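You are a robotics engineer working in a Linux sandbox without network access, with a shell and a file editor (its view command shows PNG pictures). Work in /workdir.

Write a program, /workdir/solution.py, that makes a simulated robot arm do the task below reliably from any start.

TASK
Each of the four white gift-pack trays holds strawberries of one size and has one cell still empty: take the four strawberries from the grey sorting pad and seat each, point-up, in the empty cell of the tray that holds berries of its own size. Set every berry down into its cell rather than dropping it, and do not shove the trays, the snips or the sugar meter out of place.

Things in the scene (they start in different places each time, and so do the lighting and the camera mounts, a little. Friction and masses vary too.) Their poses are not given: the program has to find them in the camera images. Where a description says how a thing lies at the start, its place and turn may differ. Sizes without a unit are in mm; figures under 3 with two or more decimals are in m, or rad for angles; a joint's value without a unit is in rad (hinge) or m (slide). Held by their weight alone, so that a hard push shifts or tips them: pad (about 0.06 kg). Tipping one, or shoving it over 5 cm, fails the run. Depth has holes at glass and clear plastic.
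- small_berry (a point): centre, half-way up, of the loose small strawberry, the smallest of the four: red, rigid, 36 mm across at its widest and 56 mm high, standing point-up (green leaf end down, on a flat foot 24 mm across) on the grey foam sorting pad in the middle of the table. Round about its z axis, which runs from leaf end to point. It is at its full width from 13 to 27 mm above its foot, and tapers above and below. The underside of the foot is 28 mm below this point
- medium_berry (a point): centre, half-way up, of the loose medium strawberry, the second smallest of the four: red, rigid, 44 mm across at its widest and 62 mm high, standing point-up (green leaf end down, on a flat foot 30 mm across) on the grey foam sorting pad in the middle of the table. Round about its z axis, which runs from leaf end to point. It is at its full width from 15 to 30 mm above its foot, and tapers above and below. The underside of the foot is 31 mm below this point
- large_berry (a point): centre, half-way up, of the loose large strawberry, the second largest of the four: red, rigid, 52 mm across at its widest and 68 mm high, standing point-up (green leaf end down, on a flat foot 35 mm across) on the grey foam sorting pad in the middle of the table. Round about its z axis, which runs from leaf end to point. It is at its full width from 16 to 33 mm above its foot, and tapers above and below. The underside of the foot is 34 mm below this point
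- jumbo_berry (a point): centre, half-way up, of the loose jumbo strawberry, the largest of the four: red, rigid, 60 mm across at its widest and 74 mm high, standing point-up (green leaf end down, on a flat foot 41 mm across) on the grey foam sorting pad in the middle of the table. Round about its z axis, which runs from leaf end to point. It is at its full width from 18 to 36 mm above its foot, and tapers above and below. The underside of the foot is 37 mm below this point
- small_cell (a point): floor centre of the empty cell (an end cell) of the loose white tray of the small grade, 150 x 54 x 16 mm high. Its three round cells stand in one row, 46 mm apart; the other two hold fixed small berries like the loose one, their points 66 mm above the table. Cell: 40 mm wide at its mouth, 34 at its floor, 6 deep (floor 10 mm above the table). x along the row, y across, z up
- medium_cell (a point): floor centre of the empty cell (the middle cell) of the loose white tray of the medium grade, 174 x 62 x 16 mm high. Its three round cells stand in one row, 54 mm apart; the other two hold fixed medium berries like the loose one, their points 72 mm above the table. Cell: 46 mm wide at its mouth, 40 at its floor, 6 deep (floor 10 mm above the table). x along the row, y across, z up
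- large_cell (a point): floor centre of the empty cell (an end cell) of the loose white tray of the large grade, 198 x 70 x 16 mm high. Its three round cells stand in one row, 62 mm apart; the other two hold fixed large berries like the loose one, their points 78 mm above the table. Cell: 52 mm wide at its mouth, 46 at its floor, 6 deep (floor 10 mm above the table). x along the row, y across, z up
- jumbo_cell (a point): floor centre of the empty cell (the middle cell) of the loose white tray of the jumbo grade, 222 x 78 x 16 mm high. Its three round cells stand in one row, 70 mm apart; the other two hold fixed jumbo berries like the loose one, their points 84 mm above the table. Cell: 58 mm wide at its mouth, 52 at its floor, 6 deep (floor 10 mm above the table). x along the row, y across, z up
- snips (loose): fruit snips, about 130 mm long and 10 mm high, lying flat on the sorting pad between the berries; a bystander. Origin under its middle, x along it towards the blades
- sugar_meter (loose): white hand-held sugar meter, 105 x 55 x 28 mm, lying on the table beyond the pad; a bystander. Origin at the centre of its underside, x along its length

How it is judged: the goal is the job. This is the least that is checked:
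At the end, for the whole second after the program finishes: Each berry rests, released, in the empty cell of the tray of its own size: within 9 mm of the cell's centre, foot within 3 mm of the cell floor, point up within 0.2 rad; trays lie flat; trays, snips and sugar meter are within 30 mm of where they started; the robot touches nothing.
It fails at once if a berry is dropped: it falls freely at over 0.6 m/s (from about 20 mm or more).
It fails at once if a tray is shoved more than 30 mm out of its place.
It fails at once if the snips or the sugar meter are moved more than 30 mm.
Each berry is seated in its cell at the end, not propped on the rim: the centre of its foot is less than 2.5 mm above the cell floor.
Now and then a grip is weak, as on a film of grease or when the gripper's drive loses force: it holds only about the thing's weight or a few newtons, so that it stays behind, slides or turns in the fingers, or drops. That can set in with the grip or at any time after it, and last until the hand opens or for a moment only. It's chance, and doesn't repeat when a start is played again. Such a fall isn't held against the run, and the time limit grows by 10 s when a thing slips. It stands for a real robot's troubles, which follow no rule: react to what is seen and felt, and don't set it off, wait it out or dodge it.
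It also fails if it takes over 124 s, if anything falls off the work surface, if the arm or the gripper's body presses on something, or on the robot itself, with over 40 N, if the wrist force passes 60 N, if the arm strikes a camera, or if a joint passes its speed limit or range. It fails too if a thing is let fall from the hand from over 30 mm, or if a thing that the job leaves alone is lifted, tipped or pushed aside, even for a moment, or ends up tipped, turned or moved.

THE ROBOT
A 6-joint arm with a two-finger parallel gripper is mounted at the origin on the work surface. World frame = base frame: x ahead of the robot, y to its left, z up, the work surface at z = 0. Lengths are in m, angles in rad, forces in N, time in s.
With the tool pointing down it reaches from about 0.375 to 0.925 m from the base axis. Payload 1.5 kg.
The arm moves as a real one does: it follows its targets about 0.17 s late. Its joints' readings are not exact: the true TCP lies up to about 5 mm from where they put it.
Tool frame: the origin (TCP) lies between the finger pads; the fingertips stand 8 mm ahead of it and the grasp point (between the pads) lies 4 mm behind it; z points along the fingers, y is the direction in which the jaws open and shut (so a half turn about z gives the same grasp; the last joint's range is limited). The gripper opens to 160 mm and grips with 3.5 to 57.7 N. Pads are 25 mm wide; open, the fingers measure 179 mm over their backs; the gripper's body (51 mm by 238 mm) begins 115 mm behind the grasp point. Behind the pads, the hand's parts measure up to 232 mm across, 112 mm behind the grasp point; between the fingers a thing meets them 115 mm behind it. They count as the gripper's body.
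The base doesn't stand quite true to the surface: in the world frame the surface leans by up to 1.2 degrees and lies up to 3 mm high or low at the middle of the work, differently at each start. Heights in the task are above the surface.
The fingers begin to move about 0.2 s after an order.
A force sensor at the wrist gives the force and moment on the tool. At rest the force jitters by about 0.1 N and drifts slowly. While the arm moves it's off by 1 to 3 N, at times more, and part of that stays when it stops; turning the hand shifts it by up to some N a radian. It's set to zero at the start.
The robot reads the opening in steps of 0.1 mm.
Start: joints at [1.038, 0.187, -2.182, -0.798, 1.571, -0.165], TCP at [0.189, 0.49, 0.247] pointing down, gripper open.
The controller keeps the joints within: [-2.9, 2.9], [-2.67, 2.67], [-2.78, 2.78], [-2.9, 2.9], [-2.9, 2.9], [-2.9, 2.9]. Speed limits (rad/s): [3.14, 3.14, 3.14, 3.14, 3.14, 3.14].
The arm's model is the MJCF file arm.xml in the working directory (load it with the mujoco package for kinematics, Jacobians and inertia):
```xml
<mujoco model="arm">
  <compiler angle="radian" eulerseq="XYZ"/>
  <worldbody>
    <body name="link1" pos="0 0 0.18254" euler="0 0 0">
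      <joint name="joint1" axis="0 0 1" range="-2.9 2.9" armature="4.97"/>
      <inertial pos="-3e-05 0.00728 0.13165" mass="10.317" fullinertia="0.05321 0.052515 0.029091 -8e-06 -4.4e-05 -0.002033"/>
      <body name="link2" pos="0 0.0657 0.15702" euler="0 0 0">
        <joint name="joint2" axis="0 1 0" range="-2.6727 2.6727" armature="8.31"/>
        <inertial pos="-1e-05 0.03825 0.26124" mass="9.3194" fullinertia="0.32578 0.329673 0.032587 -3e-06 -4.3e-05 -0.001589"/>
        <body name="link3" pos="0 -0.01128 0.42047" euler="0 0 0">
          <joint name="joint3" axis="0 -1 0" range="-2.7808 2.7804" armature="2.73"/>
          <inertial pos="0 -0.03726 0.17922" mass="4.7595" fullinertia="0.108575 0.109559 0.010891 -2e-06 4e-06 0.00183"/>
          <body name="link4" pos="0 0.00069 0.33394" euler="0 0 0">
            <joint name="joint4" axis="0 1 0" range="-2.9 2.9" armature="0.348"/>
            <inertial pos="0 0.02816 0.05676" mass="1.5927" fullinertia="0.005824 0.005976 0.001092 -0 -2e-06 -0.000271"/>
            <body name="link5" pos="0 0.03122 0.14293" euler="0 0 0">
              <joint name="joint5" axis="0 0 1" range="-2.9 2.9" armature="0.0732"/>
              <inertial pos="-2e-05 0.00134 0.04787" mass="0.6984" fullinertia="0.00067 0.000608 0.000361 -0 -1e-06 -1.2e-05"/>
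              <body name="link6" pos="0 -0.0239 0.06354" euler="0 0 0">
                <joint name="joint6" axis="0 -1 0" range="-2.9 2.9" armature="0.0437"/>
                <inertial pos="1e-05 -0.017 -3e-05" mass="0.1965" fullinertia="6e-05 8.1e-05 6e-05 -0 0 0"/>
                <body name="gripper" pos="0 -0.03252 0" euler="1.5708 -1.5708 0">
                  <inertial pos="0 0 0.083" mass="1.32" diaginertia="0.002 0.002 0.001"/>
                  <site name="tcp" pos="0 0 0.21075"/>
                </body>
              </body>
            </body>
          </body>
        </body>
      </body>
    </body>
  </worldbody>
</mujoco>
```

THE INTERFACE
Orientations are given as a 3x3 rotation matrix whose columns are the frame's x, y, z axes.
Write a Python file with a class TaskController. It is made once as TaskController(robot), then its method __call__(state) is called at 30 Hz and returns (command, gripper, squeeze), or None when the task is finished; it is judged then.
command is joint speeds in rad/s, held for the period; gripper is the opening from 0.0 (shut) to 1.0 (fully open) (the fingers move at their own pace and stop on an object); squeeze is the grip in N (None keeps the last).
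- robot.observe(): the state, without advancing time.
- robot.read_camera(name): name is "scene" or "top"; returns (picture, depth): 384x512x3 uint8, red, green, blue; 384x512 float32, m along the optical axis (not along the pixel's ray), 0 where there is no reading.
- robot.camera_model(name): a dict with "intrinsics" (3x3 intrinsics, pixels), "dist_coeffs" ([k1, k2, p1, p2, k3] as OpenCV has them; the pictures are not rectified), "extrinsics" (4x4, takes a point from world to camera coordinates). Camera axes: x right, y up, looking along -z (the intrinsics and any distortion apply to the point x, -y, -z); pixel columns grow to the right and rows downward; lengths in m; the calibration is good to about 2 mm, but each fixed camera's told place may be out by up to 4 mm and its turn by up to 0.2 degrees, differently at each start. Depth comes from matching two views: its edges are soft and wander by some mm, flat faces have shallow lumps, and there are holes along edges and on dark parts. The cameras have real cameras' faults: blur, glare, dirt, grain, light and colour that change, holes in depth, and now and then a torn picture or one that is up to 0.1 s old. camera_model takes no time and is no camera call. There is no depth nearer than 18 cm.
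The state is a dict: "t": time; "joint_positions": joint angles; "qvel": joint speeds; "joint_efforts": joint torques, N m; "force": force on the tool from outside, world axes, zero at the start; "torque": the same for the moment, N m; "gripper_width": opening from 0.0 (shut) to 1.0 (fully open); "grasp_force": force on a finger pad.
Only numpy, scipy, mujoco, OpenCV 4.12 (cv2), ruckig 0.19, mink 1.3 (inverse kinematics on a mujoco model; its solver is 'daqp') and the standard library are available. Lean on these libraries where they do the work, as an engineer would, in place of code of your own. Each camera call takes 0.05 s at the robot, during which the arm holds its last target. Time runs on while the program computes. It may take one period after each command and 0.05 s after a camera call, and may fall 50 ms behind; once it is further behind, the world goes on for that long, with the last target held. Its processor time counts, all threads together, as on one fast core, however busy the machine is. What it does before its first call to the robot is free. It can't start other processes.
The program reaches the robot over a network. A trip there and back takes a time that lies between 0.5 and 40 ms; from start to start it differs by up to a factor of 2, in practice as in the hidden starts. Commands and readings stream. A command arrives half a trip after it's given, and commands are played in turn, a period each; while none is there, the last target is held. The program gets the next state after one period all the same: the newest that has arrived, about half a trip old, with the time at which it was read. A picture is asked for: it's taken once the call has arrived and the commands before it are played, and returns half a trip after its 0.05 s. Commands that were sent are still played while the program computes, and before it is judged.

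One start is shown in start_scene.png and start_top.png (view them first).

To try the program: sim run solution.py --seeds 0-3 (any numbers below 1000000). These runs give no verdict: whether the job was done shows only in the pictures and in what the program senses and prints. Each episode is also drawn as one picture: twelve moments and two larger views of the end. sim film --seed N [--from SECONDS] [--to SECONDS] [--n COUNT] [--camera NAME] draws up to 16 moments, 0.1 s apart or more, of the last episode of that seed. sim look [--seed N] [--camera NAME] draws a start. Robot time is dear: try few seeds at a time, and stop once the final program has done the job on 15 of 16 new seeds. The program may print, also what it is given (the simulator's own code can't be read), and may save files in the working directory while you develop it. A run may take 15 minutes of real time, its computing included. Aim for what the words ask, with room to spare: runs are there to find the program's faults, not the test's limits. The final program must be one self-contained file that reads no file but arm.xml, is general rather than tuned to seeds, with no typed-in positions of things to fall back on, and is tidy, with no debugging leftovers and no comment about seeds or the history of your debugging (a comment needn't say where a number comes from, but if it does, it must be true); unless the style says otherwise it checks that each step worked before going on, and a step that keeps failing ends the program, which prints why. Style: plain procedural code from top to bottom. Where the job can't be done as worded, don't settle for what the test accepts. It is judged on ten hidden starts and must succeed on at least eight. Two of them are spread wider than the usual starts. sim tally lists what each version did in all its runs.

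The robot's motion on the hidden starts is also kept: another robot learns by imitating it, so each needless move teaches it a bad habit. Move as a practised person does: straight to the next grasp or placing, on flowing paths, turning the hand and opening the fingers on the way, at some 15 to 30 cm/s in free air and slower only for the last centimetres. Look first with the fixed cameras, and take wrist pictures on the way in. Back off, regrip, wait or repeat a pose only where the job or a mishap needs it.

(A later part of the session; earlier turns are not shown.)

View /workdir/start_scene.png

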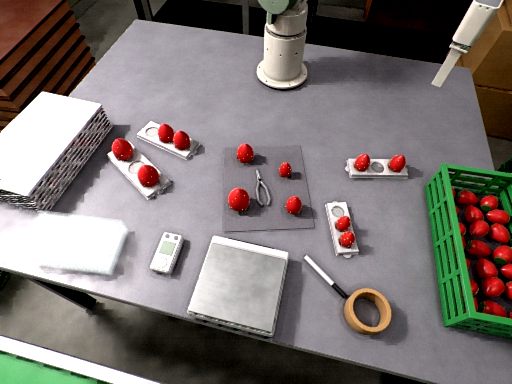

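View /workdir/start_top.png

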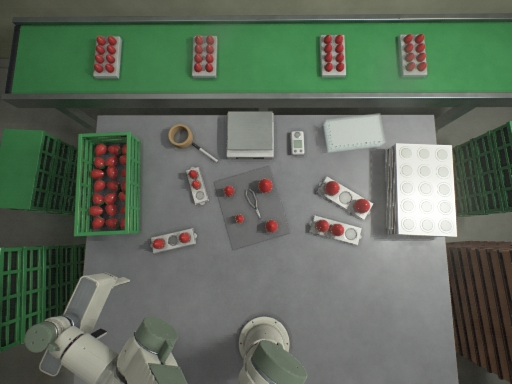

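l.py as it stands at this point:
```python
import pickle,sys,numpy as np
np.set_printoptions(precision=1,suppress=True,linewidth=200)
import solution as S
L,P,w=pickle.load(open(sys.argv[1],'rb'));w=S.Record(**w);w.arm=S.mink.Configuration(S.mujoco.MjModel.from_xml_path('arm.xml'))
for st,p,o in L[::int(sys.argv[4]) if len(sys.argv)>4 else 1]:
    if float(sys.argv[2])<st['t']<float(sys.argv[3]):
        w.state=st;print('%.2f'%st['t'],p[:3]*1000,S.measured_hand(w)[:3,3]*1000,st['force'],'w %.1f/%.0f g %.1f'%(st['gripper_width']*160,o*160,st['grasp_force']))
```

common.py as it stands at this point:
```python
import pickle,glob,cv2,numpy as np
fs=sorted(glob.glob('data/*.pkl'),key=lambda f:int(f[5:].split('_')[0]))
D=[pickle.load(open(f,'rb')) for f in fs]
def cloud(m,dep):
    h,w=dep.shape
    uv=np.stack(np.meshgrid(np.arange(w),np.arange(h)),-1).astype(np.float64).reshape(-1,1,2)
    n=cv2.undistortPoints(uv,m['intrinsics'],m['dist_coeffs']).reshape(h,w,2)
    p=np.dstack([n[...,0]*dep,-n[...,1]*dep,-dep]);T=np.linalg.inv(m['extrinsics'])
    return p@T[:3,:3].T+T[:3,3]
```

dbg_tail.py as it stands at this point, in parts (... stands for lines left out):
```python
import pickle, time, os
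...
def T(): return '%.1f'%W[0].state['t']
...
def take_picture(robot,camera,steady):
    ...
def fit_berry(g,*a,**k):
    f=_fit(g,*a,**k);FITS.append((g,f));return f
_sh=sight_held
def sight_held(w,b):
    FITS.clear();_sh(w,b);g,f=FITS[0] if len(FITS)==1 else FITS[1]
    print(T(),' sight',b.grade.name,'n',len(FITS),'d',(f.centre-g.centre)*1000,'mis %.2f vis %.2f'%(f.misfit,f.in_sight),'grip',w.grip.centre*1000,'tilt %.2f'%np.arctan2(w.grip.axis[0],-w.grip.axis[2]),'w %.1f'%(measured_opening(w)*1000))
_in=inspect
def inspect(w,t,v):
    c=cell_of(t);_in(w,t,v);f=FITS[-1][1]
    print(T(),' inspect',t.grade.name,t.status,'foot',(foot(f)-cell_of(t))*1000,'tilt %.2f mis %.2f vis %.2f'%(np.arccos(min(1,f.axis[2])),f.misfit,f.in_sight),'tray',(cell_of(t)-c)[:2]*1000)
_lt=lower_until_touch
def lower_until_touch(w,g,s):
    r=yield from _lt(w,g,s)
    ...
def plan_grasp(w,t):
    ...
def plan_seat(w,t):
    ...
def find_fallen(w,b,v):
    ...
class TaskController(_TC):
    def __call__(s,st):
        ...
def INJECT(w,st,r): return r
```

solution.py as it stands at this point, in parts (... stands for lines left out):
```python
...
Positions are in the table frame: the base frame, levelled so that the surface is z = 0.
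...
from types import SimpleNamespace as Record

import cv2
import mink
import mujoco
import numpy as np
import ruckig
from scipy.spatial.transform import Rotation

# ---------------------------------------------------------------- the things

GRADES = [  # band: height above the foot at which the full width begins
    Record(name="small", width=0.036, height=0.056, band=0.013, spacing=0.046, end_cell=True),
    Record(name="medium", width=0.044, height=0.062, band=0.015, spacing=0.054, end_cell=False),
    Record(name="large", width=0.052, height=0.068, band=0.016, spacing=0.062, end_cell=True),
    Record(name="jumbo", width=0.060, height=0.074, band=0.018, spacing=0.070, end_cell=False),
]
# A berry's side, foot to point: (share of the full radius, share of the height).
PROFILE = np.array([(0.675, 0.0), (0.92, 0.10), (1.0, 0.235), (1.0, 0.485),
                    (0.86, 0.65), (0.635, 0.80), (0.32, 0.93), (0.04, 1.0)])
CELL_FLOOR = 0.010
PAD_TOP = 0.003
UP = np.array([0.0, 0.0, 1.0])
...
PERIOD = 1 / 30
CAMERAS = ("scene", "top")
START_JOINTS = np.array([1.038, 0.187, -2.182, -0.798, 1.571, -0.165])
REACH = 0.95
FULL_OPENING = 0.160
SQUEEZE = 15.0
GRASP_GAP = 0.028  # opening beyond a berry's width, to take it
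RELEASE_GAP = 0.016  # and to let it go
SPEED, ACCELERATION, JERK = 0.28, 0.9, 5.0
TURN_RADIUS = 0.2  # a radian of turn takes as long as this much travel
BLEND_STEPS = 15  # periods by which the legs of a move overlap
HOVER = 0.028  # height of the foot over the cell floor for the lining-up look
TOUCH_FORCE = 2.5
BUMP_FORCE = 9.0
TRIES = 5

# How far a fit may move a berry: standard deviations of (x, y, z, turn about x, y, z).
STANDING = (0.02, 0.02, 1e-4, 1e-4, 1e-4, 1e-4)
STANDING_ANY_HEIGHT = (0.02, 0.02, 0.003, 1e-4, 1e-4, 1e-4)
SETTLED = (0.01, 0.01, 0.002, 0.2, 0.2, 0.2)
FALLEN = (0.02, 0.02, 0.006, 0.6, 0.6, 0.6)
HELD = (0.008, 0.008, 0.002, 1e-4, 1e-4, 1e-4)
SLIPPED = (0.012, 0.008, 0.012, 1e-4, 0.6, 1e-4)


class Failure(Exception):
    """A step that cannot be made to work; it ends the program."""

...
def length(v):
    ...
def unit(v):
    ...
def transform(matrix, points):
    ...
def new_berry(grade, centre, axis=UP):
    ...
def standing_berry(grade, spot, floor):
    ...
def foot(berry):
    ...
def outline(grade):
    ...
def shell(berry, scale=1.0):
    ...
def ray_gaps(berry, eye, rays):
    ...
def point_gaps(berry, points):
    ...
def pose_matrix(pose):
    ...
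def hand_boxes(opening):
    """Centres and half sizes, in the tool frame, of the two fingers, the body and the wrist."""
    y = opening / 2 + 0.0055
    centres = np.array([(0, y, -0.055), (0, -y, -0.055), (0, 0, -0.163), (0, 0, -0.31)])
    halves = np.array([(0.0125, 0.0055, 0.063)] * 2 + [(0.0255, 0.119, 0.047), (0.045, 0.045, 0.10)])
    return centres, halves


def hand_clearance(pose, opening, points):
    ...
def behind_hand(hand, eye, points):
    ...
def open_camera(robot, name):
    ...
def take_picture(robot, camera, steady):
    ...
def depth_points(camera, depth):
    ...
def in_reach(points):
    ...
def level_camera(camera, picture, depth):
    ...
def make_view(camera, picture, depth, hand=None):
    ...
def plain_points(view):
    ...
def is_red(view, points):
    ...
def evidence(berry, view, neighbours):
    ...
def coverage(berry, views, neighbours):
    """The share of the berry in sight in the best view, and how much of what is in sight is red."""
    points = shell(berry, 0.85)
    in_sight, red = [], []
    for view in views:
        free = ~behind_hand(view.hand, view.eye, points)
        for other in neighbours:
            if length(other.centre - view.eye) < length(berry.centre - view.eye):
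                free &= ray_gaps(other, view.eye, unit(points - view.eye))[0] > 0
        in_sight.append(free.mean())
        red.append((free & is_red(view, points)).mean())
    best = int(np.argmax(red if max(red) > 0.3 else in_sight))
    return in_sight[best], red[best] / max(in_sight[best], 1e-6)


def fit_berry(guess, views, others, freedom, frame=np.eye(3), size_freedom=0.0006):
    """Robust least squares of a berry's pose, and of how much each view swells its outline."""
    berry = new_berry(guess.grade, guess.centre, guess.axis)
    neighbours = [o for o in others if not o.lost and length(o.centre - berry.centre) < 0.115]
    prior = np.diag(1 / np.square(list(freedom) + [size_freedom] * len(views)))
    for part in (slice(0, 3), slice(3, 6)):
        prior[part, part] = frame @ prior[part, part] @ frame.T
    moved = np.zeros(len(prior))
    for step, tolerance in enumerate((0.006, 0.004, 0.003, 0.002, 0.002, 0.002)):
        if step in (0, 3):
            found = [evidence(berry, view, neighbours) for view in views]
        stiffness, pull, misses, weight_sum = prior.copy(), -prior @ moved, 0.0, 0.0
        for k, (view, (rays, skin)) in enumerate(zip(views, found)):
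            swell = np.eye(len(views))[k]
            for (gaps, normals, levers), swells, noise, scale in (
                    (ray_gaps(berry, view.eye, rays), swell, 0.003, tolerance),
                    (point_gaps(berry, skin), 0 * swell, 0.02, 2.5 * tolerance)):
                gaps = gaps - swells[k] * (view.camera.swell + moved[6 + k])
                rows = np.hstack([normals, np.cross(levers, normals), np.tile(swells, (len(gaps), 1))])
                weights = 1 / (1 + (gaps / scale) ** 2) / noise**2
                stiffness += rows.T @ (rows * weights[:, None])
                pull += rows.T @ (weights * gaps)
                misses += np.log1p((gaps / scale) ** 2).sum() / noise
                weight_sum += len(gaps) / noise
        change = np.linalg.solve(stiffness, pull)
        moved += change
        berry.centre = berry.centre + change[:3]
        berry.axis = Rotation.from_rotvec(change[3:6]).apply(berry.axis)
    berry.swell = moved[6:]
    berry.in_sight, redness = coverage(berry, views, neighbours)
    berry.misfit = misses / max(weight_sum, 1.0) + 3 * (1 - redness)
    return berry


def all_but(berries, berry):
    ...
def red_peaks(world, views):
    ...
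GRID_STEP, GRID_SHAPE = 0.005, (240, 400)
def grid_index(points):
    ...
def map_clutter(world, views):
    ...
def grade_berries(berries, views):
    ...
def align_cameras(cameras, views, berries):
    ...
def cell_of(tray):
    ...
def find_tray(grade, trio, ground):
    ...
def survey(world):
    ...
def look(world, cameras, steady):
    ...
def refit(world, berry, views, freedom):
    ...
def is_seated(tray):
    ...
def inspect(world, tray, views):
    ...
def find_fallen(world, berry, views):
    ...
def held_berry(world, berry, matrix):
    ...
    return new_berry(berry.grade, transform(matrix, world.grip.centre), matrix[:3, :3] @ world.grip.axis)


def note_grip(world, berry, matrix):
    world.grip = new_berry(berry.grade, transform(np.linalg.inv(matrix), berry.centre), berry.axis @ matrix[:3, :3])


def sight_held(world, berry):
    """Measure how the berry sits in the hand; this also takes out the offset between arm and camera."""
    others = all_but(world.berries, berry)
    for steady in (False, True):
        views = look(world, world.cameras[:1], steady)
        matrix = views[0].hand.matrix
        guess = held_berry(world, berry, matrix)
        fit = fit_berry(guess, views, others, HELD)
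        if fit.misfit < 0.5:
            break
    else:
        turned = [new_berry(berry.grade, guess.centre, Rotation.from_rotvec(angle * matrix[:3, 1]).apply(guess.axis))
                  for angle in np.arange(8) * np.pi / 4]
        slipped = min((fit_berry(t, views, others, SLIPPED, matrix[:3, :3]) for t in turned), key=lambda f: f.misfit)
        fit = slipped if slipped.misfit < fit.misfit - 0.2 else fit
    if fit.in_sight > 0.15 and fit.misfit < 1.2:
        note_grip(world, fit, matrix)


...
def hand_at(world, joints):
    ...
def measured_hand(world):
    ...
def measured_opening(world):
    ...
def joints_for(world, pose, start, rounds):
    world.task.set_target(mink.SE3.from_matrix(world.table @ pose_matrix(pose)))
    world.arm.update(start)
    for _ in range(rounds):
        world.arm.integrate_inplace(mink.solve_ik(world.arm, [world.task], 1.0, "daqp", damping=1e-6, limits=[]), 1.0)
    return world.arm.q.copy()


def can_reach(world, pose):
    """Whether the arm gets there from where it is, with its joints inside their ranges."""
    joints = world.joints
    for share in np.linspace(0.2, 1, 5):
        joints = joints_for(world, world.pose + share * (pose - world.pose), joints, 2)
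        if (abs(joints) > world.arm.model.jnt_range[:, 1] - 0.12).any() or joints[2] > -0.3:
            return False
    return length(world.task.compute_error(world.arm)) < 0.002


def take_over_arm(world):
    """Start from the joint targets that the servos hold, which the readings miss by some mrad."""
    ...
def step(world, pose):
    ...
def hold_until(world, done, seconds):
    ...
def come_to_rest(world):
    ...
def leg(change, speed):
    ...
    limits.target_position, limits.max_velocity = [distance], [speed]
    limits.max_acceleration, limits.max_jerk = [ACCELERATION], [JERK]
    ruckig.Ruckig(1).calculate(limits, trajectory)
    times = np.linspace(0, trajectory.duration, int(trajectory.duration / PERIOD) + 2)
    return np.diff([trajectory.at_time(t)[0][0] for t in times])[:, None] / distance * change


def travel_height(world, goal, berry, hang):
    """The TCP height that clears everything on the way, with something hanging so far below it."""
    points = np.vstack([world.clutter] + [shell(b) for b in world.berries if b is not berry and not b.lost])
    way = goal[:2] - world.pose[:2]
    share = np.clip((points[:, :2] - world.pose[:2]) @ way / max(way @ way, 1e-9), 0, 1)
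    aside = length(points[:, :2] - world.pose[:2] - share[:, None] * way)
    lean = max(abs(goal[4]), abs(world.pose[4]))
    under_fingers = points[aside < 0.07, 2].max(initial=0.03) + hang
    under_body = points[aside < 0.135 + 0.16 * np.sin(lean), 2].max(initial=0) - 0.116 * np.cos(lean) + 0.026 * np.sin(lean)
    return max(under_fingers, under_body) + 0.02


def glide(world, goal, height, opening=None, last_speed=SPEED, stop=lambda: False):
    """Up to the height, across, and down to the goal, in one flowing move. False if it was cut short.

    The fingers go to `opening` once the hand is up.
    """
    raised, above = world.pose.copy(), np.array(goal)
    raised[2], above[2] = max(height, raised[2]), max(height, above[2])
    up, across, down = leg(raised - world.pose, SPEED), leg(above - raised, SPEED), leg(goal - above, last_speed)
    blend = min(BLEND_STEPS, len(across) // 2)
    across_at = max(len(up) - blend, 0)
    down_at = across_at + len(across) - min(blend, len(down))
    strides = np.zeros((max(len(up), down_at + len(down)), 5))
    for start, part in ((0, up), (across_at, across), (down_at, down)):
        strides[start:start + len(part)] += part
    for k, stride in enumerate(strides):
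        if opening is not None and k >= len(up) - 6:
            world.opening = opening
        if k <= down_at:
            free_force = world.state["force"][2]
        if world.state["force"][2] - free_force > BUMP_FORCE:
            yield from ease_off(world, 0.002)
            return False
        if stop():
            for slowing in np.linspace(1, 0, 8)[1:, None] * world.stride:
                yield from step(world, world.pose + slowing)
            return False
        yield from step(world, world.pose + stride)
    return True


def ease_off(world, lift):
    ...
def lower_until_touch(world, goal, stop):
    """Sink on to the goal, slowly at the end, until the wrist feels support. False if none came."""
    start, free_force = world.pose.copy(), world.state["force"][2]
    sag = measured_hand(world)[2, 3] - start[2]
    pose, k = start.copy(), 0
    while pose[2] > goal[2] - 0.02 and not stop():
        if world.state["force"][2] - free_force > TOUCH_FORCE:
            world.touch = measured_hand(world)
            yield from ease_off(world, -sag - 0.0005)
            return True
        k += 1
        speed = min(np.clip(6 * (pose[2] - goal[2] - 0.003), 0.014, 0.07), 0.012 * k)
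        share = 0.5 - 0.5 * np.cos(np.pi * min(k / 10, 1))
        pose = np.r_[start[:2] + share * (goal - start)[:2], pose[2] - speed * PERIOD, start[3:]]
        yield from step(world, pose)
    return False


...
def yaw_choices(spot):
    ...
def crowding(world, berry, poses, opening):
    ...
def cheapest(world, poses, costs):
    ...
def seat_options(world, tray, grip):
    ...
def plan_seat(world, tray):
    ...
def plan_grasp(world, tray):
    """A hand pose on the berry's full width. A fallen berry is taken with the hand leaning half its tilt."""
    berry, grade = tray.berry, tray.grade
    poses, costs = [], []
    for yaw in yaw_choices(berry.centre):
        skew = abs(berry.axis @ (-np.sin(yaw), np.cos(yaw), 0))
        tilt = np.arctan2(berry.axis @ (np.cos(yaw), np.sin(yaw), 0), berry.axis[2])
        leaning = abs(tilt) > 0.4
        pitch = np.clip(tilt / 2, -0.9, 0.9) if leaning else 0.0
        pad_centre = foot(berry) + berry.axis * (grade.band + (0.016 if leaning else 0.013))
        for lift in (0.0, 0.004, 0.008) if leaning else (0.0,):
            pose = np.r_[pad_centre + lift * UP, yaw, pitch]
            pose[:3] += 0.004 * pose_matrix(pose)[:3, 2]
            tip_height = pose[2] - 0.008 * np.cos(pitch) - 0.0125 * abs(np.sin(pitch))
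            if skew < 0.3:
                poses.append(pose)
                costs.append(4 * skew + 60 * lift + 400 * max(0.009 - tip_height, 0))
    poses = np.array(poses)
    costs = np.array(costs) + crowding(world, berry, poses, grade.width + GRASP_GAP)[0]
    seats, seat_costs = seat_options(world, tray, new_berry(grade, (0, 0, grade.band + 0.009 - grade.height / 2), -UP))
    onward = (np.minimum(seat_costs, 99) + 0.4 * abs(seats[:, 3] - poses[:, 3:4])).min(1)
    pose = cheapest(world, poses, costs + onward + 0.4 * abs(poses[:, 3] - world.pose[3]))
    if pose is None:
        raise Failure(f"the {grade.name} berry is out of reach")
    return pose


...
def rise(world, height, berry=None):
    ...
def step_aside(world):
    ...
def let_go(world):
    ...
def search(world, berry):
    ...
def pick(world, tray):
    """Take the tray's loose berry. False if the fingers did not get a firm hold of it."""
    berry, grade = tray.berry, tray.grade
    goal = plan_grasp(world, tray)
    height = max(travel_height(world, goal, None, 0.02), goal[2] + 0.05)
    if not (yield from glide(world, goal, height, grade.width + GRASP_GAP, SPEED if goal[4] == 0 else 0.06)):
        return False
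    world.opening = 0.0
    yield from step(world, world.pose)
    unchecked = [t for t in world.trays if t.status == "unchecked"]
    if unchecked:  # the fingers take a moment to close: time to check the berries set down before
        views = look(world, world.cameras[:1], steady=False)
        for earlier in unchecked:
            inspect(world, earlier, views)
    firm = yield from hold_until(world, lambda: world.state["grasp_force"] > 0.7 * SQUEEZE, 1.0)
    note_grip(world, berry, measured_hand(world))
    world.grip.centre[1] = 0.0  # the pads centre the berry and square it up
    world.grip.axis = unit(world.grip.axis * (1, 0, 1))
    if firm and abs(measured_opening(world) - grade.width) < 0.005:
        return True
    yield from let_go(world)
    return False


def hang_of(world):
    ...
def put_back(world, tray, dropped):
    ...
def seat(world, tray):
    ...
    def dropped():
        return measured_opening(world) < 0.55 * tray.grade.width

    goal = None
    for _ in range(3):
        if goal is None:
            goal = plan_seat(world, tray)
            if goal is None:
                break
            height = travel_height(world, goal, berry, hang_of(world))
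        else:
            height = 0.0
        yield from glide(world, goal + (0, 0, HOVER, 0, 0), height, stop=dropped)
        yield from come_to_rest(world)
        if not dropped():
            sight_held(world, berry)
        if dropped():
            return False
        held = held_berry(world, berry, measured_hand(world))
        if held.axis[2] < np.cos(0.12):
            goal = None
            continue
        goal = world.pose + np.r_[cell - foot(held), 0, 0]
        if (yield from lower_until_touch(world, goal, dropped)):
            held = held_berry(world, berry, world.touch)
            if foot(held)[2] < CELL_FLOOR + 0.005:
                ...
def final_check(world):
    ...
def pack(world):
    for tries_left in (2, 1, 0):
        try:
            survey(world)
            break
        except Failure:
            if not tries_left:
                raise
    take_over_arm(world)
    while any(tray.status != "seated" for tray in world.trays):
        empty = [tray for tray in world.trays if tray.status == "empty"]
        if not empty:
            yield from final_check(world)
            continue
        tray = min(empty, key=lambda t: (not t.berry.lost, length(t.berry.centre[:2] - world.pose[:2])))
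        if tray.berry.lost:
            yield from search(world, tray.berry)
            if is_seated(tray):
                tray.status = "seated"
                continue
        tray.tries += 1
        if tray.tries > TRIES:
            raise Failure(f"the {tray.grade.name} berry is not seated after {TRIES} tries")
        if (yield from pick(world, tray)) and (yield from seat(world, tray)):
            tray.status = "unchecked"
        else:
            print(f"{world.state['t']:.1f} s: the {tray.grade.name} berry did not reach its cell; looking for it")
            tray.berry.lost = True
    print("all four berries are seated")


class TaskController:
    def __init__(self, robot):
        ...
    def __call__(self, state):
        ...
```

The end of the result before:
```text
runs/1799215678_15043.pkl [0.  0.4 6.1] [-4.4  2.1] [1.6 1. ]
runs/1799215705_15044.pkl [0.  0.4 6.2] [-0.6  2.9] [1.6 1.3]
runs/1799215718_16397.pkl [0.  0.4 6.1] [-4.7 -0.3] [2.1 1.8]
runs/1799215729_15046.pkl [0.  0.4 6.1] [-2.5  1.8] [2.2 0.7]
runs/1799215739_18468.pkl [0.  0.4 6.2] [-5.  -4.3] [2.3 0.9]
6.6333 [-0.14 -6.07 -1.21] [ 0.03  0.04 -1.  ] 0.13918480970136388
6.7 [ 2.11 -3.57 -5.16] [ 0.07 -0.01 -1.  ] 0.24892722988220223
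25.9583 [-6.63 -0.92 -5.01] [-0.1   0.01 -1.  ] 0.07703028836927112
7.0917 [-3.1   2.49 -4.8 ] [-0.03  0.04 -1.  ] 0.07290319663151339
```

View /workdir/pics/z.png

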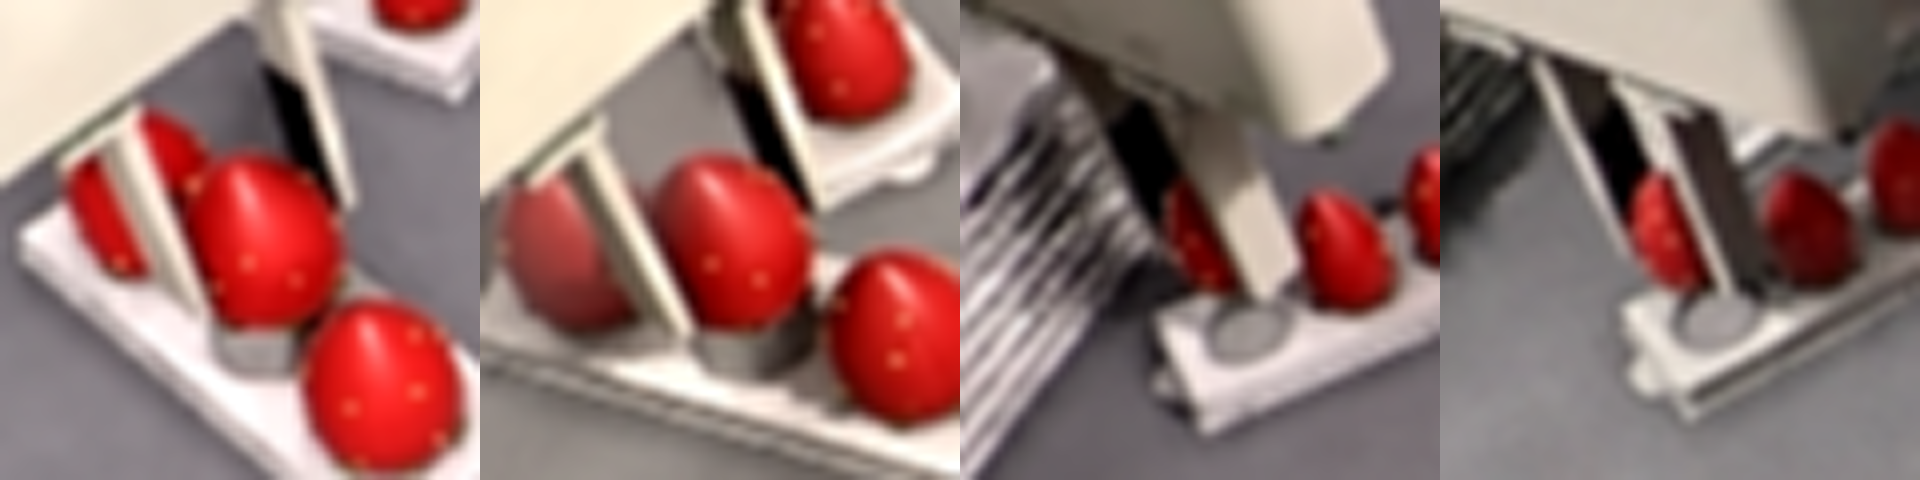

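```bash
cd /workdir; python l.py runs/1799215739_18468.pkl 7.0 9.0 2; cat > l7.py <<'E'
import pickle,sys,numpy as np,cv2,glob
np.set_printoptions(precision=1,suppress=True,linewidth=200)
import solution as S
from common import D
for fn in sorted(glob.glob('runs/*.pkl')):
  L,P,w0=pickle.load(open(fn,'rb'))
  class R:
    def camera_model(s,n):return w0['cameras'][n=='top'].model
    def read_camera(s,n):return P[n=='top'][2]
  w=S.Record(robot=R());S.survey(w);V=[S.make_view(c,*P[i][2]) for i,c in enumerate(w.cameras)];o=[]
  for t in w.trays:
    for v in V:
      u=S.Record(grade=t.grade,fixed=[S.fit_berry(b,[v],S.all_but(w.berries,b),S.STANDING) for b in t.fixed]);o.append((S.cell_of(u)-S.cell_of(t))[:2]*1000)
  print(fn,*o)
E
python l7.py
```

```text
7.03 [ 560.6 -359.7   61.3] [ 559.8 -357.8   62. ] [-0.1  0.5 -0.7] w 34.8/0 g 15.0
7.09 [ 560.6 -359.6   60.9] [ 560.7 -358.8   62.4] [-0.1  0.6 -0.5] w 34.8/0 g 15.0
7.22 [ 560.7 -359.3   58.9] [ 561.1 -359.7   62.7] [0.2 0.8 0.2] w 34.8/0 g 15.0
7.29 [ 560.9 -358.9   55.3] [ 561.1 -359.9   62.4] [-0.1  1.1  0.6] w 34.8/0 g 15.0
7.36 [ 561.1 -358.4   50.6] [ 561.3 -360.1   61.5] [-0.2  0.6  0.4] w 34.8/0 g 15.0
7.42 [ 561.2 -358.1   46. ] [ 561.5 -360.1   59.2] [-0.6  0.4  0.4] w 34.8/0 g 15.0
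7.49 [ 561.2 -358.1   42. ] [ 561.2 -359.9   55.2] [-0.2  1.4  0.6] w 34.8/0 g 15.0
7.56 [ 561.2 -358.1   39.4] [ 560.8 -359.4   50.2] [0.1 0.8 0.2] w 34.8/0 g 15.0
7.62 [ 561.2 -358.1   37.8] [ 560.3 -359.    45.2] [ 0.   0.6 -1.4] w 34.8/0 g 15.0
7.69 [ 561.2 -358.1   36.7] [ 560.1 -358.7   41.3] [-0.1  0.6 -1.2] w 34.8/0 g 15.0
7.76 [ 561.2 -358.1   35.8] [ 560.3 -358.6   39. ] [-0.2  0.6 -0.7] w 34.8/0 g 15.0
7.83 [ 561.2 -358.1   34.8] [ 560.7 -358.6   37.7] [-0.1  0.6 -0.4] w 34.8/0 g 15.0
7.89 [ 561.2 -358.1   33.9] [ 561.1 -358.7   36.9] [-0.1  0.4  0.1] w 34.8/0 g 15.0
7.96 [ 561.2 -358.1   33. ] [ 561.4 -358.7   36.2] [-0.3  0.5  0.2] w 34.8/0 g 15.0
8.03 [ 561.2 -358.1   32. ] [ 561.4 -358.7   35.3] [-0.1  0.6  0.3] w 34.8/0 g 15.0
8.09 [ 561.2 -358.1   31.1] [ 561.4 -358.6   34.3] [0.3 0.9 0.1] w 34.8/0 g 15.0
8.16 [ 561.2 -358.1   30.2] [ 561.5 -358.5   33.3] [0.2 0.9 0.3] w 34.8/0 g 15.0
8.22 [ 561.2 -358.1   31.1] [ 562.  -358.8   33.1] [-0.3  1.1  3. ] w 34.8/0 g 15.0
8.29 [ 561.2 -358.1   31.1] [ 562.6 -359.4   33. ] [-0.9  1.7  7. ] w 34.8/52 g 15.0
8.36 [ 561.2 -358.1   31.1] [ 562.8 -359.5   33. ] [-1.2  1.9  7.2] w 34.8/52 g 15.0
8.43 [ 561.2 -358.1   31.1] [ 562.8 -359.6   33. ] [-1.3  1.8  7.3] w 34.8/52 g 15.0
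8.49 [ 561.2 -358.1   31.1] [ 562.6 -359.4   32.8] [0.4 0.8 0.8] w 36.3/52 g 0.0
8.56 [ 561.2 -358.1   31.3] [ 562.3 -359.7   32.5] [ 0.4  0.4 -0.1] w 45.7/52 g 0.0
8.62 [ 561.2 -358.1   33. ] [ 562.2 -359.7   32.4] [-0.6  0.3  1.9] w 50.4/52 g 1.0
8.69 [ 561.2 -358.1   37.5] [ 562.3 -359.5   32.5] [0.4 0.  2.8] w 51.6/52 g 1.2
8.76 [ 561.2 -358.1   45.8] [ 562.  -359.2   32.4] [ 0.8 -0.1  2.4] w 51.9/52 g 1.0
8.82 [ 561.2 -358.1   57.3] [ 560.2 -357.6   32.7] [-0.3  0.9 -1.4] w 52.0/52 g 0.0
8.89 [ 561.1 -357.9   70.6] [ 558.9 -356.6   36.7] [ 0.1  0.8 -2.3] w 52.0/52 g 0.0
8.96 [ 560.6 -356.4   84.2] [ 559.4 -357.1   46.1] [ 1.1  0.7 -0.8] w 52.0/52 g 0.0
runs/1799215487_12204.pkl [ 0.6 -0.4] [-0.3  0.5] [0.6 0.4] [-0.4 -0.1] [0.7 0.4] [-0.5 -0.2] [ 0.7 -0.1] [-0.6 -0.1]
runs/1799215496_12202.pkl [0.4 0.2] [-0.2 -0.7] [ 0.7 -0.1] [-1.   0.1] [0.6 0.5] [-0.2 -0.2] [0.3 0.2] [-0.4 -0.1]
runs/1799215630_15045.pkl [1.6 0.6] [-0.6 -0.2] [0.6 0. ] [-0.4 -0.1] [0.5 0.2] [-0.3 -0. ] [ 0.3 -0.2] [-0.2  0.2]
runs/1799215678_15043.pkl [-0.1 -0.1] [0.1 0.2] [-0.   0.1] [ 0.1 -0.1] [0.2 0.1] [-0.2  0. ] [0.3 0.3] [-0.2 -0.3]
runs/1799215705_15044.pkl [ 0.5 -0. ] [-1.2 -0.5] [0.2 0.4] [-0.1 -0.4] [0.8 0.5] [-0.6 -0.1] [ 0.1 -0. ] [-0.1  0.1]
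runs/1799215718_16397.pkl [0.4 0.1] [-0.4  0. ] [0.5 0.3] [-0.4 -0.2] [0.1 0.1] [ 0.  -0.1] [ 0.2 -0.1] [-0.2  0.1]
runs/1799215729_15046.pkl [ 0.9 -0.4] [-1.3  0.8] [0.  0.2] [ 0.1 -0.2] [1.1 0.1] [-0.8 -0.2] [0.5 0.3] [-0.5 -0.2]
runs/1799215739_18468.pkl [ 0.1 -0. ] [-0.  0.] [ 0.3 -0. ] [-0.3 -0. ] [0.6 1.1] [-0.2 -0.4] [ 0.7 -0. ] [-0.7  0. ]
```

```bash
cd /workdir; python - <<'E'
s=open('solution.py').read()
def rep(a,b):
    global s
    assert s.count(a)==1,a
    s=s.replace(a,b)
rep('''GRADES = [  # band: height above the foot at which the full width begins
''','GRADES = [\n')
for b in ('0.013','0.015','0.016','0.018'): rep(' band=%s,'%b,'')
rep('''SPEED, ACCELERATION, JERK = 0.28, 0.9, 5.0
TURN_RADIUS = 0.2  # a radian of turn takes as long as this much travel
''','''GRIP_HEIGHT = 0.026  # of the grasp point over the foot: the pads then cover every grade's full width
SPEED = 0.28
LEVEL_RAMP, UPRIGHT_RAMP = (0.9, 5.0), (0.7, 3.5)  # acceleration and jerk, across and up or down
TURN_TRAVEL = (0.2, 0.35)  # a radian of yaw, and of pitch, takes as long as this much travel
INNER_RADIUS = 0.42  # paths bow outward to keep this far from the base
''')
rep("HELD = (0.008, 0.008, 0.002,","HELD = (0.006, 0.006, 0.003,")
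rep("return in_sight[best], red[best] / max(in_sight[best], 1e-6)","return in_sight[best], (red[best] + 0.05) / (in_sight[best] + 0.05)")
rep('''    berry.swell = moved[6:]
''','''    berry.swell = moved[6:]
    berry.edge_count = sum(len(rays) for rays, _ in found)
''')
rep('''def sight_held(world, berry):
    """Measure how the berry sits in the hand; this also takes out the offset between arm and camera."""
''','''def correct_hand(world, view, berry):
    """Shift the arm's frame to where the camera sees the hand: by the body's side and top, and the berry it centres."""
    matrix = view.hand.matrix
    high = view.points[view.has_depth & (view.points[..., 2] > matrix[2, 3] + 0.1)]
    x, y, z = ((high - matrix[:3, 3]) @ matrix[:3, :3]).T
    (_, _, middle), (half_x, _, half_z) = (part[2] for part in hand_boxes(view.hand.opening))
    side = x - half_x * np.sign((view.eye - matrix[:3, 3]) @ matrix[:3, 0])
    top = z - (middle - half_z)
    side = side[(abs(side) < 0.013) & (abs(y) < 0.1) & (abs(z - middle) < 0.025)]
    top = top[(abs(top) < 0.013) & (abs(x) < 0.015) & (abs(y) > 0.055) & (abs(y) < 0.105)]
    seen = (np.median(side) if len(side) > 150 else 0.0,
            (berry.centre - matrix[:3, 3]) @ matrix[:3, 1],
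            np.median(top) if len(top) > 80 else 0.0)
    shift = 0.75 * matrix[:3, :3] @ np.clip(seen, -0.012, 0.012)
    world.table[:3, 3] -= world.table[:3, :3] @ shift
    world.pose[:3] += shift


def sight_held(world, berry):
    """Measure how the berry sits in the hand, as seen by the camera that also sees its cell."""
''')
rep('''    if fit.in_sight > 0.15 and fit.misfit < 1.2:
        note_grip(world, fit, matrix)
''','''    if fit.edge_count >= 8 and fit.misfit < 1.2:
        if abs(world.pose[4]) < 0.1:
            correct_hand(world, views[0], fit)
        note_grip(world, fit, measured_hand(world))
''')
rep("(0, 0, -0.163), (0, 0, -0.31)","(0, 0, -0.162), (0, 0, -0.31)")
rep("(0.0255, 0.119, 0.047)","(0.0255, 0.119, 0.0455)")
rep('''def can_reach(world, pose):
    """Whether the arm gets there from where it is, with its joints inside their ranges."""
    joints = world.joints
    for share in np.linspace(0.2, 1, 5):
        joints = joints_for(world, world.pose + share * (pose - world.pose), joints, 2)
        if (abs(joints) > world.arm.model.jnt_range[:, 1] - 0.12).any() or joints[2] > -0.3:
''','''def route(start, goal, shares):
    """Poses at these shares of the way: straight, but bowed outward where that would pass too near the base."""
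    poses = start + shares[:, None] * (goal - start)
    samples = np.linspace(0.1, 0.9, 9)
    line = start[:2] + samples[:, None] * (goal - start)[:2]
    short = min(INNER_RADIUS, length(start[:2]), length(goal[:2])) - length(line)
    bow = max((short / (samples * (1 - samples))).max(), 0.0)
    poses[:, :2] += bow * (shares * (1 - shares))[:, None] * unit(poses[:, :2])
    return poses


def can_reach(world, goal):
    """Whether the arm gets there from where it is, with its joints inside their ranges and its elbow bent."""
    joints = world.joints
    for pose in route(world.pose, goal, np.linspace(0.2, 1, 5)):
        joints = joints_for(world, pose, joints, 2)
        if (abs(joints) > world.arm.model.jnt_range[:, 1] - 0.04).any() or joints[2] > -0.3:
''')
a=s.index("def leg(");b=s.index("def travel_height")
s=s[:a]+'''def progress(distance, speed, ramp):
    """The share of a jerk-limited move that is done after each period."""
    if distance < 1e-4:
        return np.ones(1)
    limits, trajectory = ruckig.InputParameter(1), ruckig.Trajectory(1)
    limits.target_position, limits.max_velocity = [distance], [speed]
    limits.max_acceleration, limits.max_jerk = [ramp[0]], [ramp[1]]
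    ruckig.Ruckig(1).calculate(limits, trajectory)
    times = np.linspace(0, trajectory.duration, int(trajectory.duration / PERIOD) + 2)[1:]
    return np.array([trajectory.at_time(t)[0][0] for t in times]) / distance


def leg(start, goal, speed, ramp):
    """The strides, period by period, from one pose to another."""
    distance = max(length((goal - start)[:3]), length((goal - start)[3:] * TURN_TRAVEL))
    return np.diff(route(start, goal, np.r_[0, progress(distance, speed, ramp)]), axis=0)


'''+s[b:]
rep('''    way = goal[:2] - world.pose[:2]
    share = np.clip((points[:, :2] - world.pose[:2]) @ way / max(way @ way, 1e-9), 0, 1)
    aside = length(points[:, :2] - world.pose[:2] - share[:, None] * way)
''','''    aside = cdist(points[:, :2], route(world.pose, goal, np.linspace(0, 1, 20))[:, :2]).min(1)
''')
rep("from scipy.spatial.transform","from scipy.spatial.distance import cdist\nfrom scipy.spatial.transform")
rep('''    up, across, down = leg(raised - world.pose, SPEED), leg(above - raised, SPEED), leg(goal - above, last_speed)
''','''    up = leg(world.pose, raised, SPEED, UPRIGHT_RAMP)
    across = leg(raised, above, SPEED, LEVEL_RAMP)
    down = leg(above, goal, last_speed, UPRIGHT_RAMP)
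''')
rep("ease_off(world, -sag - 0.0005)","ease_off(world, 0.0005 - sag)")
rep("RELEASE_GAP = 0.016","RELEASE_GAP = 0.014")
rep("(grade.band + (0.016 if leaning else 0.013))","(GRIP_HEIGHT + (0.004 if leaning else 0.0))")
rep("(0, 0, grade.band + 0.009 - grade.height / 2)","(0, 0, GRIP_HEIGHT - 0.004 - grade.height / 2)")
rep('''    goal = plan_grasp(world, tray)
''','''    if berry.axis[2] > np.cos(0.2):  # nothing stands at so slight a tilt
        berry.axis = UP
    goal = plan_grasp(world, tray)
''')
rep("CELL_FLOOR + 0.005:","CELL_FLOOR + 0.0035:")
rep('''        tray = min(empty, key=lambda t: (not t.berry.lost, length(t.berry.centre[:2] - world.pose[:2])))
''','''        tray = max(empty, key=lambda t: (t.berry.lost, t.grade.width))  # big berries forgive most, so they go first
''')
open('solution.py','w').write(s)
s=open('dbg_tail.py').read()
s=s.replace("_in=inspect","""_ch=correct_hand
def correct_hand(w,v,b):
    p=w.pose.copy();_ch(w,v,b);print('      shift',(w.pose-p)[:3]*1000,end='')
_in=inspect""")
open('dbg_tail.py','w').write(s)
E
cat solution.py dbg_tail.py > dbg.py; sim run dbg.py --seeds 20,24,25,26,27,28
```

```text
seed 20: ran (33.37 s, 0.5 s of it while the program computed)
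  peaks (forces smoothed over 0.04 s; joint_speed as a share of its limit): {'wrist_N': 14.49, 'joint_speed': 0.33}
  printed:
    0.0 grasp jumbo [ 531.5 -129.    25. ] [-22.2   0. ] clear 14
    4.8  seat [408.1 364.3  33. ] [24.6 -0.1] clear 6 w 59.6
          shift [-1.8 -3.5  1.8]8.2  sight jumbo n 1 d [-1.  -4.1 -1.2] mis 0.11 vis 0.62 grip [ -0.6   0.8 -11. ] tilt 0.00 w 59.5
    9.4  touch True -1.0
    9.7 grasp large [607.3  51.3  25. ] [65.  0.] clear 46
    12.5  inspect jumbo seated foot [ 1.4 -0.3  1.2] tilt 0.01 mis 0.14 vis 1.00 tray [0.1 0.5]
    12.9  seat [ 359.6 -297.8   33. ] [80.7 -0. ] clear 7 w 51.3
          shift [-2.   0.8  1.8]16.0  sight large n 1 d [-2.5  2.2  3.2] mis 0.22 vis 0.61 grip [  1.2  -0.7 -12.4] tilt 0.00 w 51.3
    17.0  touch True 0.6
    17.3 grasp medium [425.6 -40.7  25. ] [80.5  0. ] clear 13
    19.8  inspect large seated foot [ 0.1 -0.3 -0.3] tilt 0.02 mis 0.15 vis 1.00 tray [-0.8  0.7]
    20.1  seat [482.5 199.6  33. ] [160.   0.] clear 9 w 43.6
          shift [ 0.2 -1.9 -0.9]22.6  sight medium n 1 d [-0.6 -2.2  0.1] mis 0.18 vis 0.88 grip [ 0.7 -0.6 -9. ] tilt -0.00 w 43.5
    23.6  touch True 0.3
    23.9 grasp small [604.4 -96.2  25. ] [119.9   0. ] clear 17
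    26.5  inspect medium seated foot [ 0.4  0.2 -0.2] tilt 0.03 mis 0.19 vis 0.94 tray [0.5 0.1]
    26.9  seat [ 525.8 -275.3   32.9] [84.1  0.1] clear 9 w 34.8
          shift [-0.5  1.2  0.2]29.0  sight small n 1 d [-1.  -0.7  1. ] mis 0.09 vis 0.26 grip [-1.5 -0.2 -5.9] tilt -0.00 w 34.8
    30.1  touch True -0.4
    32.1  inspect small seated foot [ 0.3 -0.7 -0.3] tilt 0.06 mis 0.30 vis 1.00 tray [2.2 0.6]
    all four berries are seated
    force drops [] /workdir/runs/1799216059_25791.pkl
seed 24: ran (37.02 s, 1.06 s of it while the program computed)
  peaks (forces smoothed over 0.04 s; joint_speed as a share of its limit): {'wrist_N': 10.68, 'joint_speed': 0.42}
  printed:
    0.0 grasp jumbo [624.4 103.5  25. ] [52.4  0. ] clear 46
    4.4  seat [526.4 275.6  33.2] [10.5 -0.1] clear 8 w 59.2
    5.6 s: the jumbo berry did not reach its cell; looking for it
    6.8  fallen True (array([619. , 107. ,  39.7]), array([ 2.7, 10. , 99.5]), np.float64(0.49), np.float64(1.0))
    7.3  fallen True (array([619.1, 107. ,  39.7]), array([ 3.2, 10.5, 99.4]), np.float64(0.55), np.float64(1.0))
    7.3 grasp jumbo [619.1 107.   24.7] [27.  0.] clear 26
    9.3  seat [527.  275.7  33.2] [10.5 -0.1] clear 8 w 58.9
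          shift [-4.   1.9 -0.3]11.6  sight jumbo n 1 d [-2.7  3.   1.6] mis 0.11 vis 0.84 grip [  0.6  -0.9 -15.6] tilt 0.00 w 58.9
    12.7  touch True 0.1
    13.0 grasp large [473.7 102.7  25. ] [12.2  0. ] clear 32
    15.2  inspect jumbo seated foot [-0.7  0.7 -1. ] tilt 0.06 mis 0.10 vis 0.95 tray [1.2 0.6]
    15.4  seat [509.4 424.9  33.1] [14.1 -0.1] clear 9 w 51.6
          shift [-1.4  1.  -0.8]18.2  sight large n 1 d [-1.   1.6 -0.6] mis 0.08 vis 0.64 grip [ -0.5  -0.4 -11. ] tilt 0.00 w 51.5
    19.3  touch True -0.2
    19.6 grasp medium [555.9 -51.8  24.6] [63.4  0. ] clear 18
    22.9  inspect large seated foot [-1.2 -0.5 -1.1] tilt 0.06 mis 0.11 vis 1.00 tray [1.4 0.1]
    23.1  seat [ 471.5 -251.1   33.2] [32.2 -0. ] clear 9 w 43.2
          shift [-0.   0.8  0.3]25.4  sight medium n 1 d [-1.4  0.2 -0. ] mis 0.17 vis 0.95 grip [-1.1 -0.2 -7.5] tilt 0.00 w 43.2
    26.6  touch True -1.7
    26.9 grasp small [637.5 -49.   25.2] [-13.   0.] clear 14
    29.3  inspect medium unchecked foot [-0.2 -0.1  0. ] tilt 0.00 mis 0.00 vis 0.00 tray [0.2 0.1]
    29.6  seat [ 527.6 -437.1   33. ] [-13.9  -0.1] clear 7 w 34.8
          shift [ 0.6 -0.3 -0.1]32.7  sight small n 1 d [ 1.2 -0.5 -0.5] mis 0.16 vis 0.20 grip [ 0.   0.1 -4.6] tilt 0.00 w 34.8
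    33.9  touch True -1.4
    35.6  inspect small seated foot [-0.1 -0.9 -0.7] tilt 0.05 mis 0.12 vis 1.00 tray [ 0.2 -0.3]
    35.6  inspect medium seated foot [ 0.2 -0.2 -0.6] tilt 0.04 mis 0.15 vis 0.88 tray [0.1 0.5]
    all four berries are seated
    force drops [4.7, 5.1] /workdir/runs/1799216084_25787.pkl
seed 25: ran (34.68 s, 0.53 s of it while the program computed)
  peaks (forces smoothed over 0.04 s; joint_speed as a share of its limit): {'wrist_N': 8.52, 'joint_speed': 0.4}
  printed:
    0.0 grasp jumbo [ 486.9 -162.9   25. ] [33.1  0. ] clear 35
    4.9  seat [533.1 166.4  33.2] [ 0.2 -0.1] clear 10 w 59.5
          shift [-3.  -2.8 -3.5]7.7  sight jumbo n 1 d [ 0.1 -3.7 -0.2] mis 0.12 vis 0.95 grip [  2.8   0.9 -17.1] tilt 0.00 w 59.4
    8.8  touch True -0.7
    9.1 grasp large [664.4 -33.6  25. ] [31.5  0. ] clear 15
    11.5  inspect jumbo seated foot [ 0.1 -1.4 -0.8] tilt 0.04 mis 0.08 vis 0.97 tray [1.8 3.7]
    11.8  seat [ 459.9 -420.6   33. ] [ 9.1 -0. ] clear 9 w 51.3
          shift [-1.1 -0.1 -1.2]14.9  sight large n 1 d [-1.1 -0.1  0.9] mis 0.17 vis 0.73 grip [ -0.3  -0.  -13.1] tilt 0.00 w 51.3
    16.0  touch True -0.6
    16.3 grasp medium [ 649.6 -143.7   25. ] [-46.9   0. ] clear 18
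    19.0  inspect large seated foot [1.4 0.8 0.1] tilt 0.03 mis 0.17 vis 1.00 tray [0. 0.]
    19.4  seat [476.5 335.   33.1] [-50.8  -0.1] clear 10 w 43.2
          shift [-0.6 -0.7 -0.1]22.8  sight medium n 1 d [ 0.2 -2.2  0.5] mis 0.10 vis 0.68 grip [ 0.9  0.3 -8.5] tilt 0.00 w 43.2
    23.9  touch True -0.9
    24.2 grasp small [528.1 -61.8  25. ] [-32.5   0. ] clear 25
    27.2  inspect medium seated foot [ 2.2 -0.7  0.2] tilt 0.05 mis 0.09 vis 1.00 tray [0.2 0.1]
    27.5  seat [ 559.7 -359.6   33.1] [-7.  -0.1] clear 8 w 34.8
          shift [-0.5  0.9 -0.3]29.9  sight small n 1 d [-0.   1.1 -0.2] mis 0.10 vis 0.22 grip [-0.3 -0.3 -5. ] tilt 0.00 w 34.8
    31.4  touch True -5.2
    33.4  inspect small seated foot [ 1.4 -0.3 -0. ] tilt 0.01 mis 0.08 vis 1.00 tray [-0.6 -5.2]
    all four berries are seated
    force drops [] /workdir/runs/1799216076_25790.pkl
seed 26: ran (37.81 s, 0.76 s of it while the program computed)
  peaks (forces smoothed over 0.04 s; joint_speed as a share of its limit): {'wrist_N': 8.64, 'joint_speed': 0.36}
  printed:
    0.0 grasp jumbo [ 508.1 -159.4   25. ] [42.7  0. ] clear 29
    4.8  seat [ 381.3 -317.3   33.1] [-5.4 -0. ] clear 8 w 58.9
          shift [-2.4  1.7 -3.4]7.1  sight jumbo n 1 d [-1.9  2.1  0.3] mis 0.24 vis 0.70 grip [  0.7  -0.5 -17.6] tilt 0.00 w 58.9
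    8.3  touch True -1.0
    8.6 grasp large [640.5  29.5  25. ] [-57.5   0. ] clear 13
    11.7  inspect jumbo seated foot [-0.5 -0.8 -1.1] tilt 0.03 mis 0.26 vis 1.00 tray [-0.5 -4.1]
    12.1  seat [605.9 212.1  32.9] [-32.2  -0.1] clear 9 w 51.2
          shift [-0.  -1.2 -1.3]14.2  sight large n 1 d [-0.7 -1.2 -2.5] mis 0.12 vis 0.85 grip [-1.   0.3 -9.9] tilt 0.00 w 51.1
    15.3  touch True -0.5
    15.6 grasp medium [563.5  -8.9  25. ] [-26.7   0. ] clear 25
    17.9  inspect large seated foot [-1.8 -0.9 -0.6] tilt 0.04 mis 0.13 vis 1.00 tray [1.9 1.3]
    18.2  seat [365.7 459.9  33.2] [-17.2  -0.1] clear 8 w 43.2
          shift [ 0.6 -1.2  0.6]21.6  sight medium n 1 d [ 1.3 -1.7 -0.1] mis 0.14 vis 0.91 grip [-0.1  0.3 -7.1] tilt 0.00 w 43.2
    22.8  touch True -1.5
    23.0 grasp small [458.  -36.7  25. ] [-30.4   0. ] clear 24
    26.3  inspect medium seated foot [2.8 1.6 0.1] tilt 0.07 mis 0.10 vis 0.91 tray [0.4 0.6]
    26.6  seat [ 554.3 -300.3   33.2] [-97.1  -0.2] clear 7 w 34.8
    27.7 s: the small berry did not reach its cell; looking for it
    29.0  fallen True (array([456.2, -35.9,  29.9]), array([-8.5, -0.3, 99.6]), np.float64(0.04), np.float64(1.0))
    29.0 grasp small [456.2 -35.9  23.9] [-38.9   0. ] clear 25
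    30.9  seat [ 554.2 -300.3   32.9] [-97.1  -0.2] clear 7 w 34.9
          shift [-2.1  1.9 -1.4]33.3  sight small n 1 d [-3.2 -0.6 -0.3] mis 0.12 vis 0.45 grip [ 1.4  0.8 -6.2] tilt 0.00 w 34.8
    34.5  touch True -0.9
    36.4  inspect small seated foot [ 0.2 -2.1  0.2] tilt 0.05 mis 0.10 vis 1.00 tray [2.  0.1]
    all four berries are seated
    force drops [12.5, 26.8] /workdir/runs/1799216100_25788.pkl
seed 27: ran (33.43 s, 0.73 s of it while the program computed)
  peaks (forces smoothed over 0.04 s; joint_speed as a share of its limit): {'wrist_N': 10.26, 'joint_speed': 0.39}
  printed:
    0.0 grasp jumbo [520.9 -87.6  25. ] [42.  0.] clear 43
    4.8  seat [414.1 286.9  32.9] [26.1 -0. ] clear 7 w 59.5
          shift [ 1.1 -1.6  1.6]7.8  sight jumbo n 1 d [-0.5 -3.1 -0.2] mis 0.25 vis 0.70 grip [ -2.2   0.6 -12.3] tilt 0.00 w 59.5
    8.9  touch True -0.5
    9.1 grasp large [701.7 -86.2  25. ] [87.5  0. ] clear 17
    12.4  inspect jumbo seated foot [ 5.  -0.5  0.1] tilt 0.11 mis 0.21 vis 1.00 tray [1.5 0.5]
    12.7  seat [ 478.1 -317.9   32.9] [78.1  0. ] clear 10 w 51.1
          shift [-1.8  1.3  1. ]15.4  sight large n 1 d [-2.4  1.7  0.7] mis 0.17 vis 0.70 grip [  0.5  -0.7 -10.7] tilt -0.00 w 51.1
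    16.6  touch True -1.0
    16.8 grasp medium [674.5  64.8  25. ] [14.1  0. ] clear 17
    19.9  inspect large seated foot [ 2.   1.2 -0.6] tilt 0.11 mis 0.27 vis 1.00 tray [0.6 0.2]
    20.2  seat [557.9 246.7  33. ] [32.4 -0.1] clear 9 w 43.3
          shift [ 0.  -0.9 -0.3]22.4  sight medium n 1 d [-0.8 -1.7  0.3] mis 0.20 vis 0.48 grip [-1.7  0.3 -8.6] tilt 0.00 w 43.3
    23.6  touch True -0.6
    23.8 grasp small [475.7  33.1  25. ] [-21.8   0. ] clear 20
    26.1  inspect medium seated foot [ 4.3 -1.6 -0.3] tilt 0.11 mis 0.16 vis 1.00 tray [1.2 0.4]
    26.4  seat [ 631.9 -231.2   33.2] [14.2 -0.2] clear 8 w 34.9
          shift [ 0.6  2.2 -0.2]28.9  sight small n 1 d [-1.9  2.3 -0.9] mis 0.09 vis 0.62 grip [-3.7 -0.7 -4.2] tilt 0.00 w 34.8
    30.1  touch True -1.4
    32.1  inspect small seated foot [-0.6 -0.7 -1. ] tilt 0.06 mis 0.13 vis 1.00 tray [ 1.8 -1.8]
    all four berries are seated
    force drops [] /workdir/runs/1799216136_28328.pkl
seed 28: ran (32.9 s, 0.59 s of it while the program computed)
  peaks (forces smoothed over 0.04 s; joint_speed as a share of its limit): {'wrist_N': 8.24, 'joint_speed': 0.55}
  printed:
    0.0 grasp jumbo [489.9  90.4  25. ] [96.4  0. ] clear 24
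    4.1  seat [ 612.4 -321.5   33.1] [101.3   0. ] clear 6 w 59.4
          shift [-3.7  2.4 -1.4]7.2  sight jumbo n 1 d [-4.6  1.7 -2. ] mis 0.27 vis 0.61 grip [  0.1  -1.  -13.3] tilt -0.00 w 59.4
    8.4  touch True -1.5
    8.6 grasp large [506.4 -61.4  25. ] [18.9  0. ] clear 23
    11.2  inspect jumbo seated foot [-1.1 -1.  -0.4] tilt 0.05 mis 0.21 vis 1.00 tray [ 2.4 -1.2]
    11.5  seat [ 518.7 -430.1   33.4] [11.8 -0.2] clear 8 w 51.5
          shift [1.9 0.6 0.1]14.4  sight large n 1 d [-0.3  0.2  0.2] mis 0.25 vis 0.70 grip [ -3.6  -0.1 -10.8] tilt 0.00 w 51.3
    15.5  touch True 0.5
    15.8 grasp medium [596.9 -43.   25. ] [-47.1   0. ] clear 15
    18.7  inspect large seated foot [0.8 1.5 0.4] tilt 0.07 mis 0.17 vis 1.00 tray [ 1.1 -1.2]
    19.1  seat [630.  245.1  33.2] [-21.7  -0.1] clear 9 w 43.2
          shift [-0.8 -1.7  0.4]21.6  sight medium n 1 d [-0.6 -2.4 -0.3] mis 0.09 vis 0.89 grip [-0.4  0.6 -7.2] tilt 0.00 w 43.2
    22.7  touch True -1.0
    23.0 grasp small [676.6  81.4  25. ] [41.2  0. ] clear 19
    25.2  inspect medium seated foot [ 0.6  0.8 -0.8] tilt 0.01 mis 0.09 vis 1.00 tray [ 0.7 -0.1]
    25.6  seat [459.5 409.   33.2] [15.9 -0.1] clear 9 w 34.8
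          shift [ 1.1 -0.8  1.1]28.4  sight small n 1 d [ 0.6 -1.3  0.9] mis 0.08 vis 0.37 grip [-1.2  0.3 -4.6] tilt 0.00 w 34.8
    29.6  touch True -0.7
    31.5  inspect small seated foot [1.7 1.4 0. ] tilt 0.06 mis 0.06 vis 1.00 tray [ 0.3 -0.4]
    all four berries are seated
    force drops [] /workdir/runs/1799216173_29469.pkl
seed 20 drawn, picture: /workdir/pics/film_27_20.png
seed 24 drawn, picture: /workdir/pics/film_27_24.png
seed 25 drawn, picture: /workdir/pics/film_27_25.png
seed 26 drawn, picture: /workdir/pics/film_27_26.png
seed 27 drawn, picture: /workdir/pics/film_27_27.png
seed 28 drawn, picture: /workdir/pics/film_27_28.png
6 run
```

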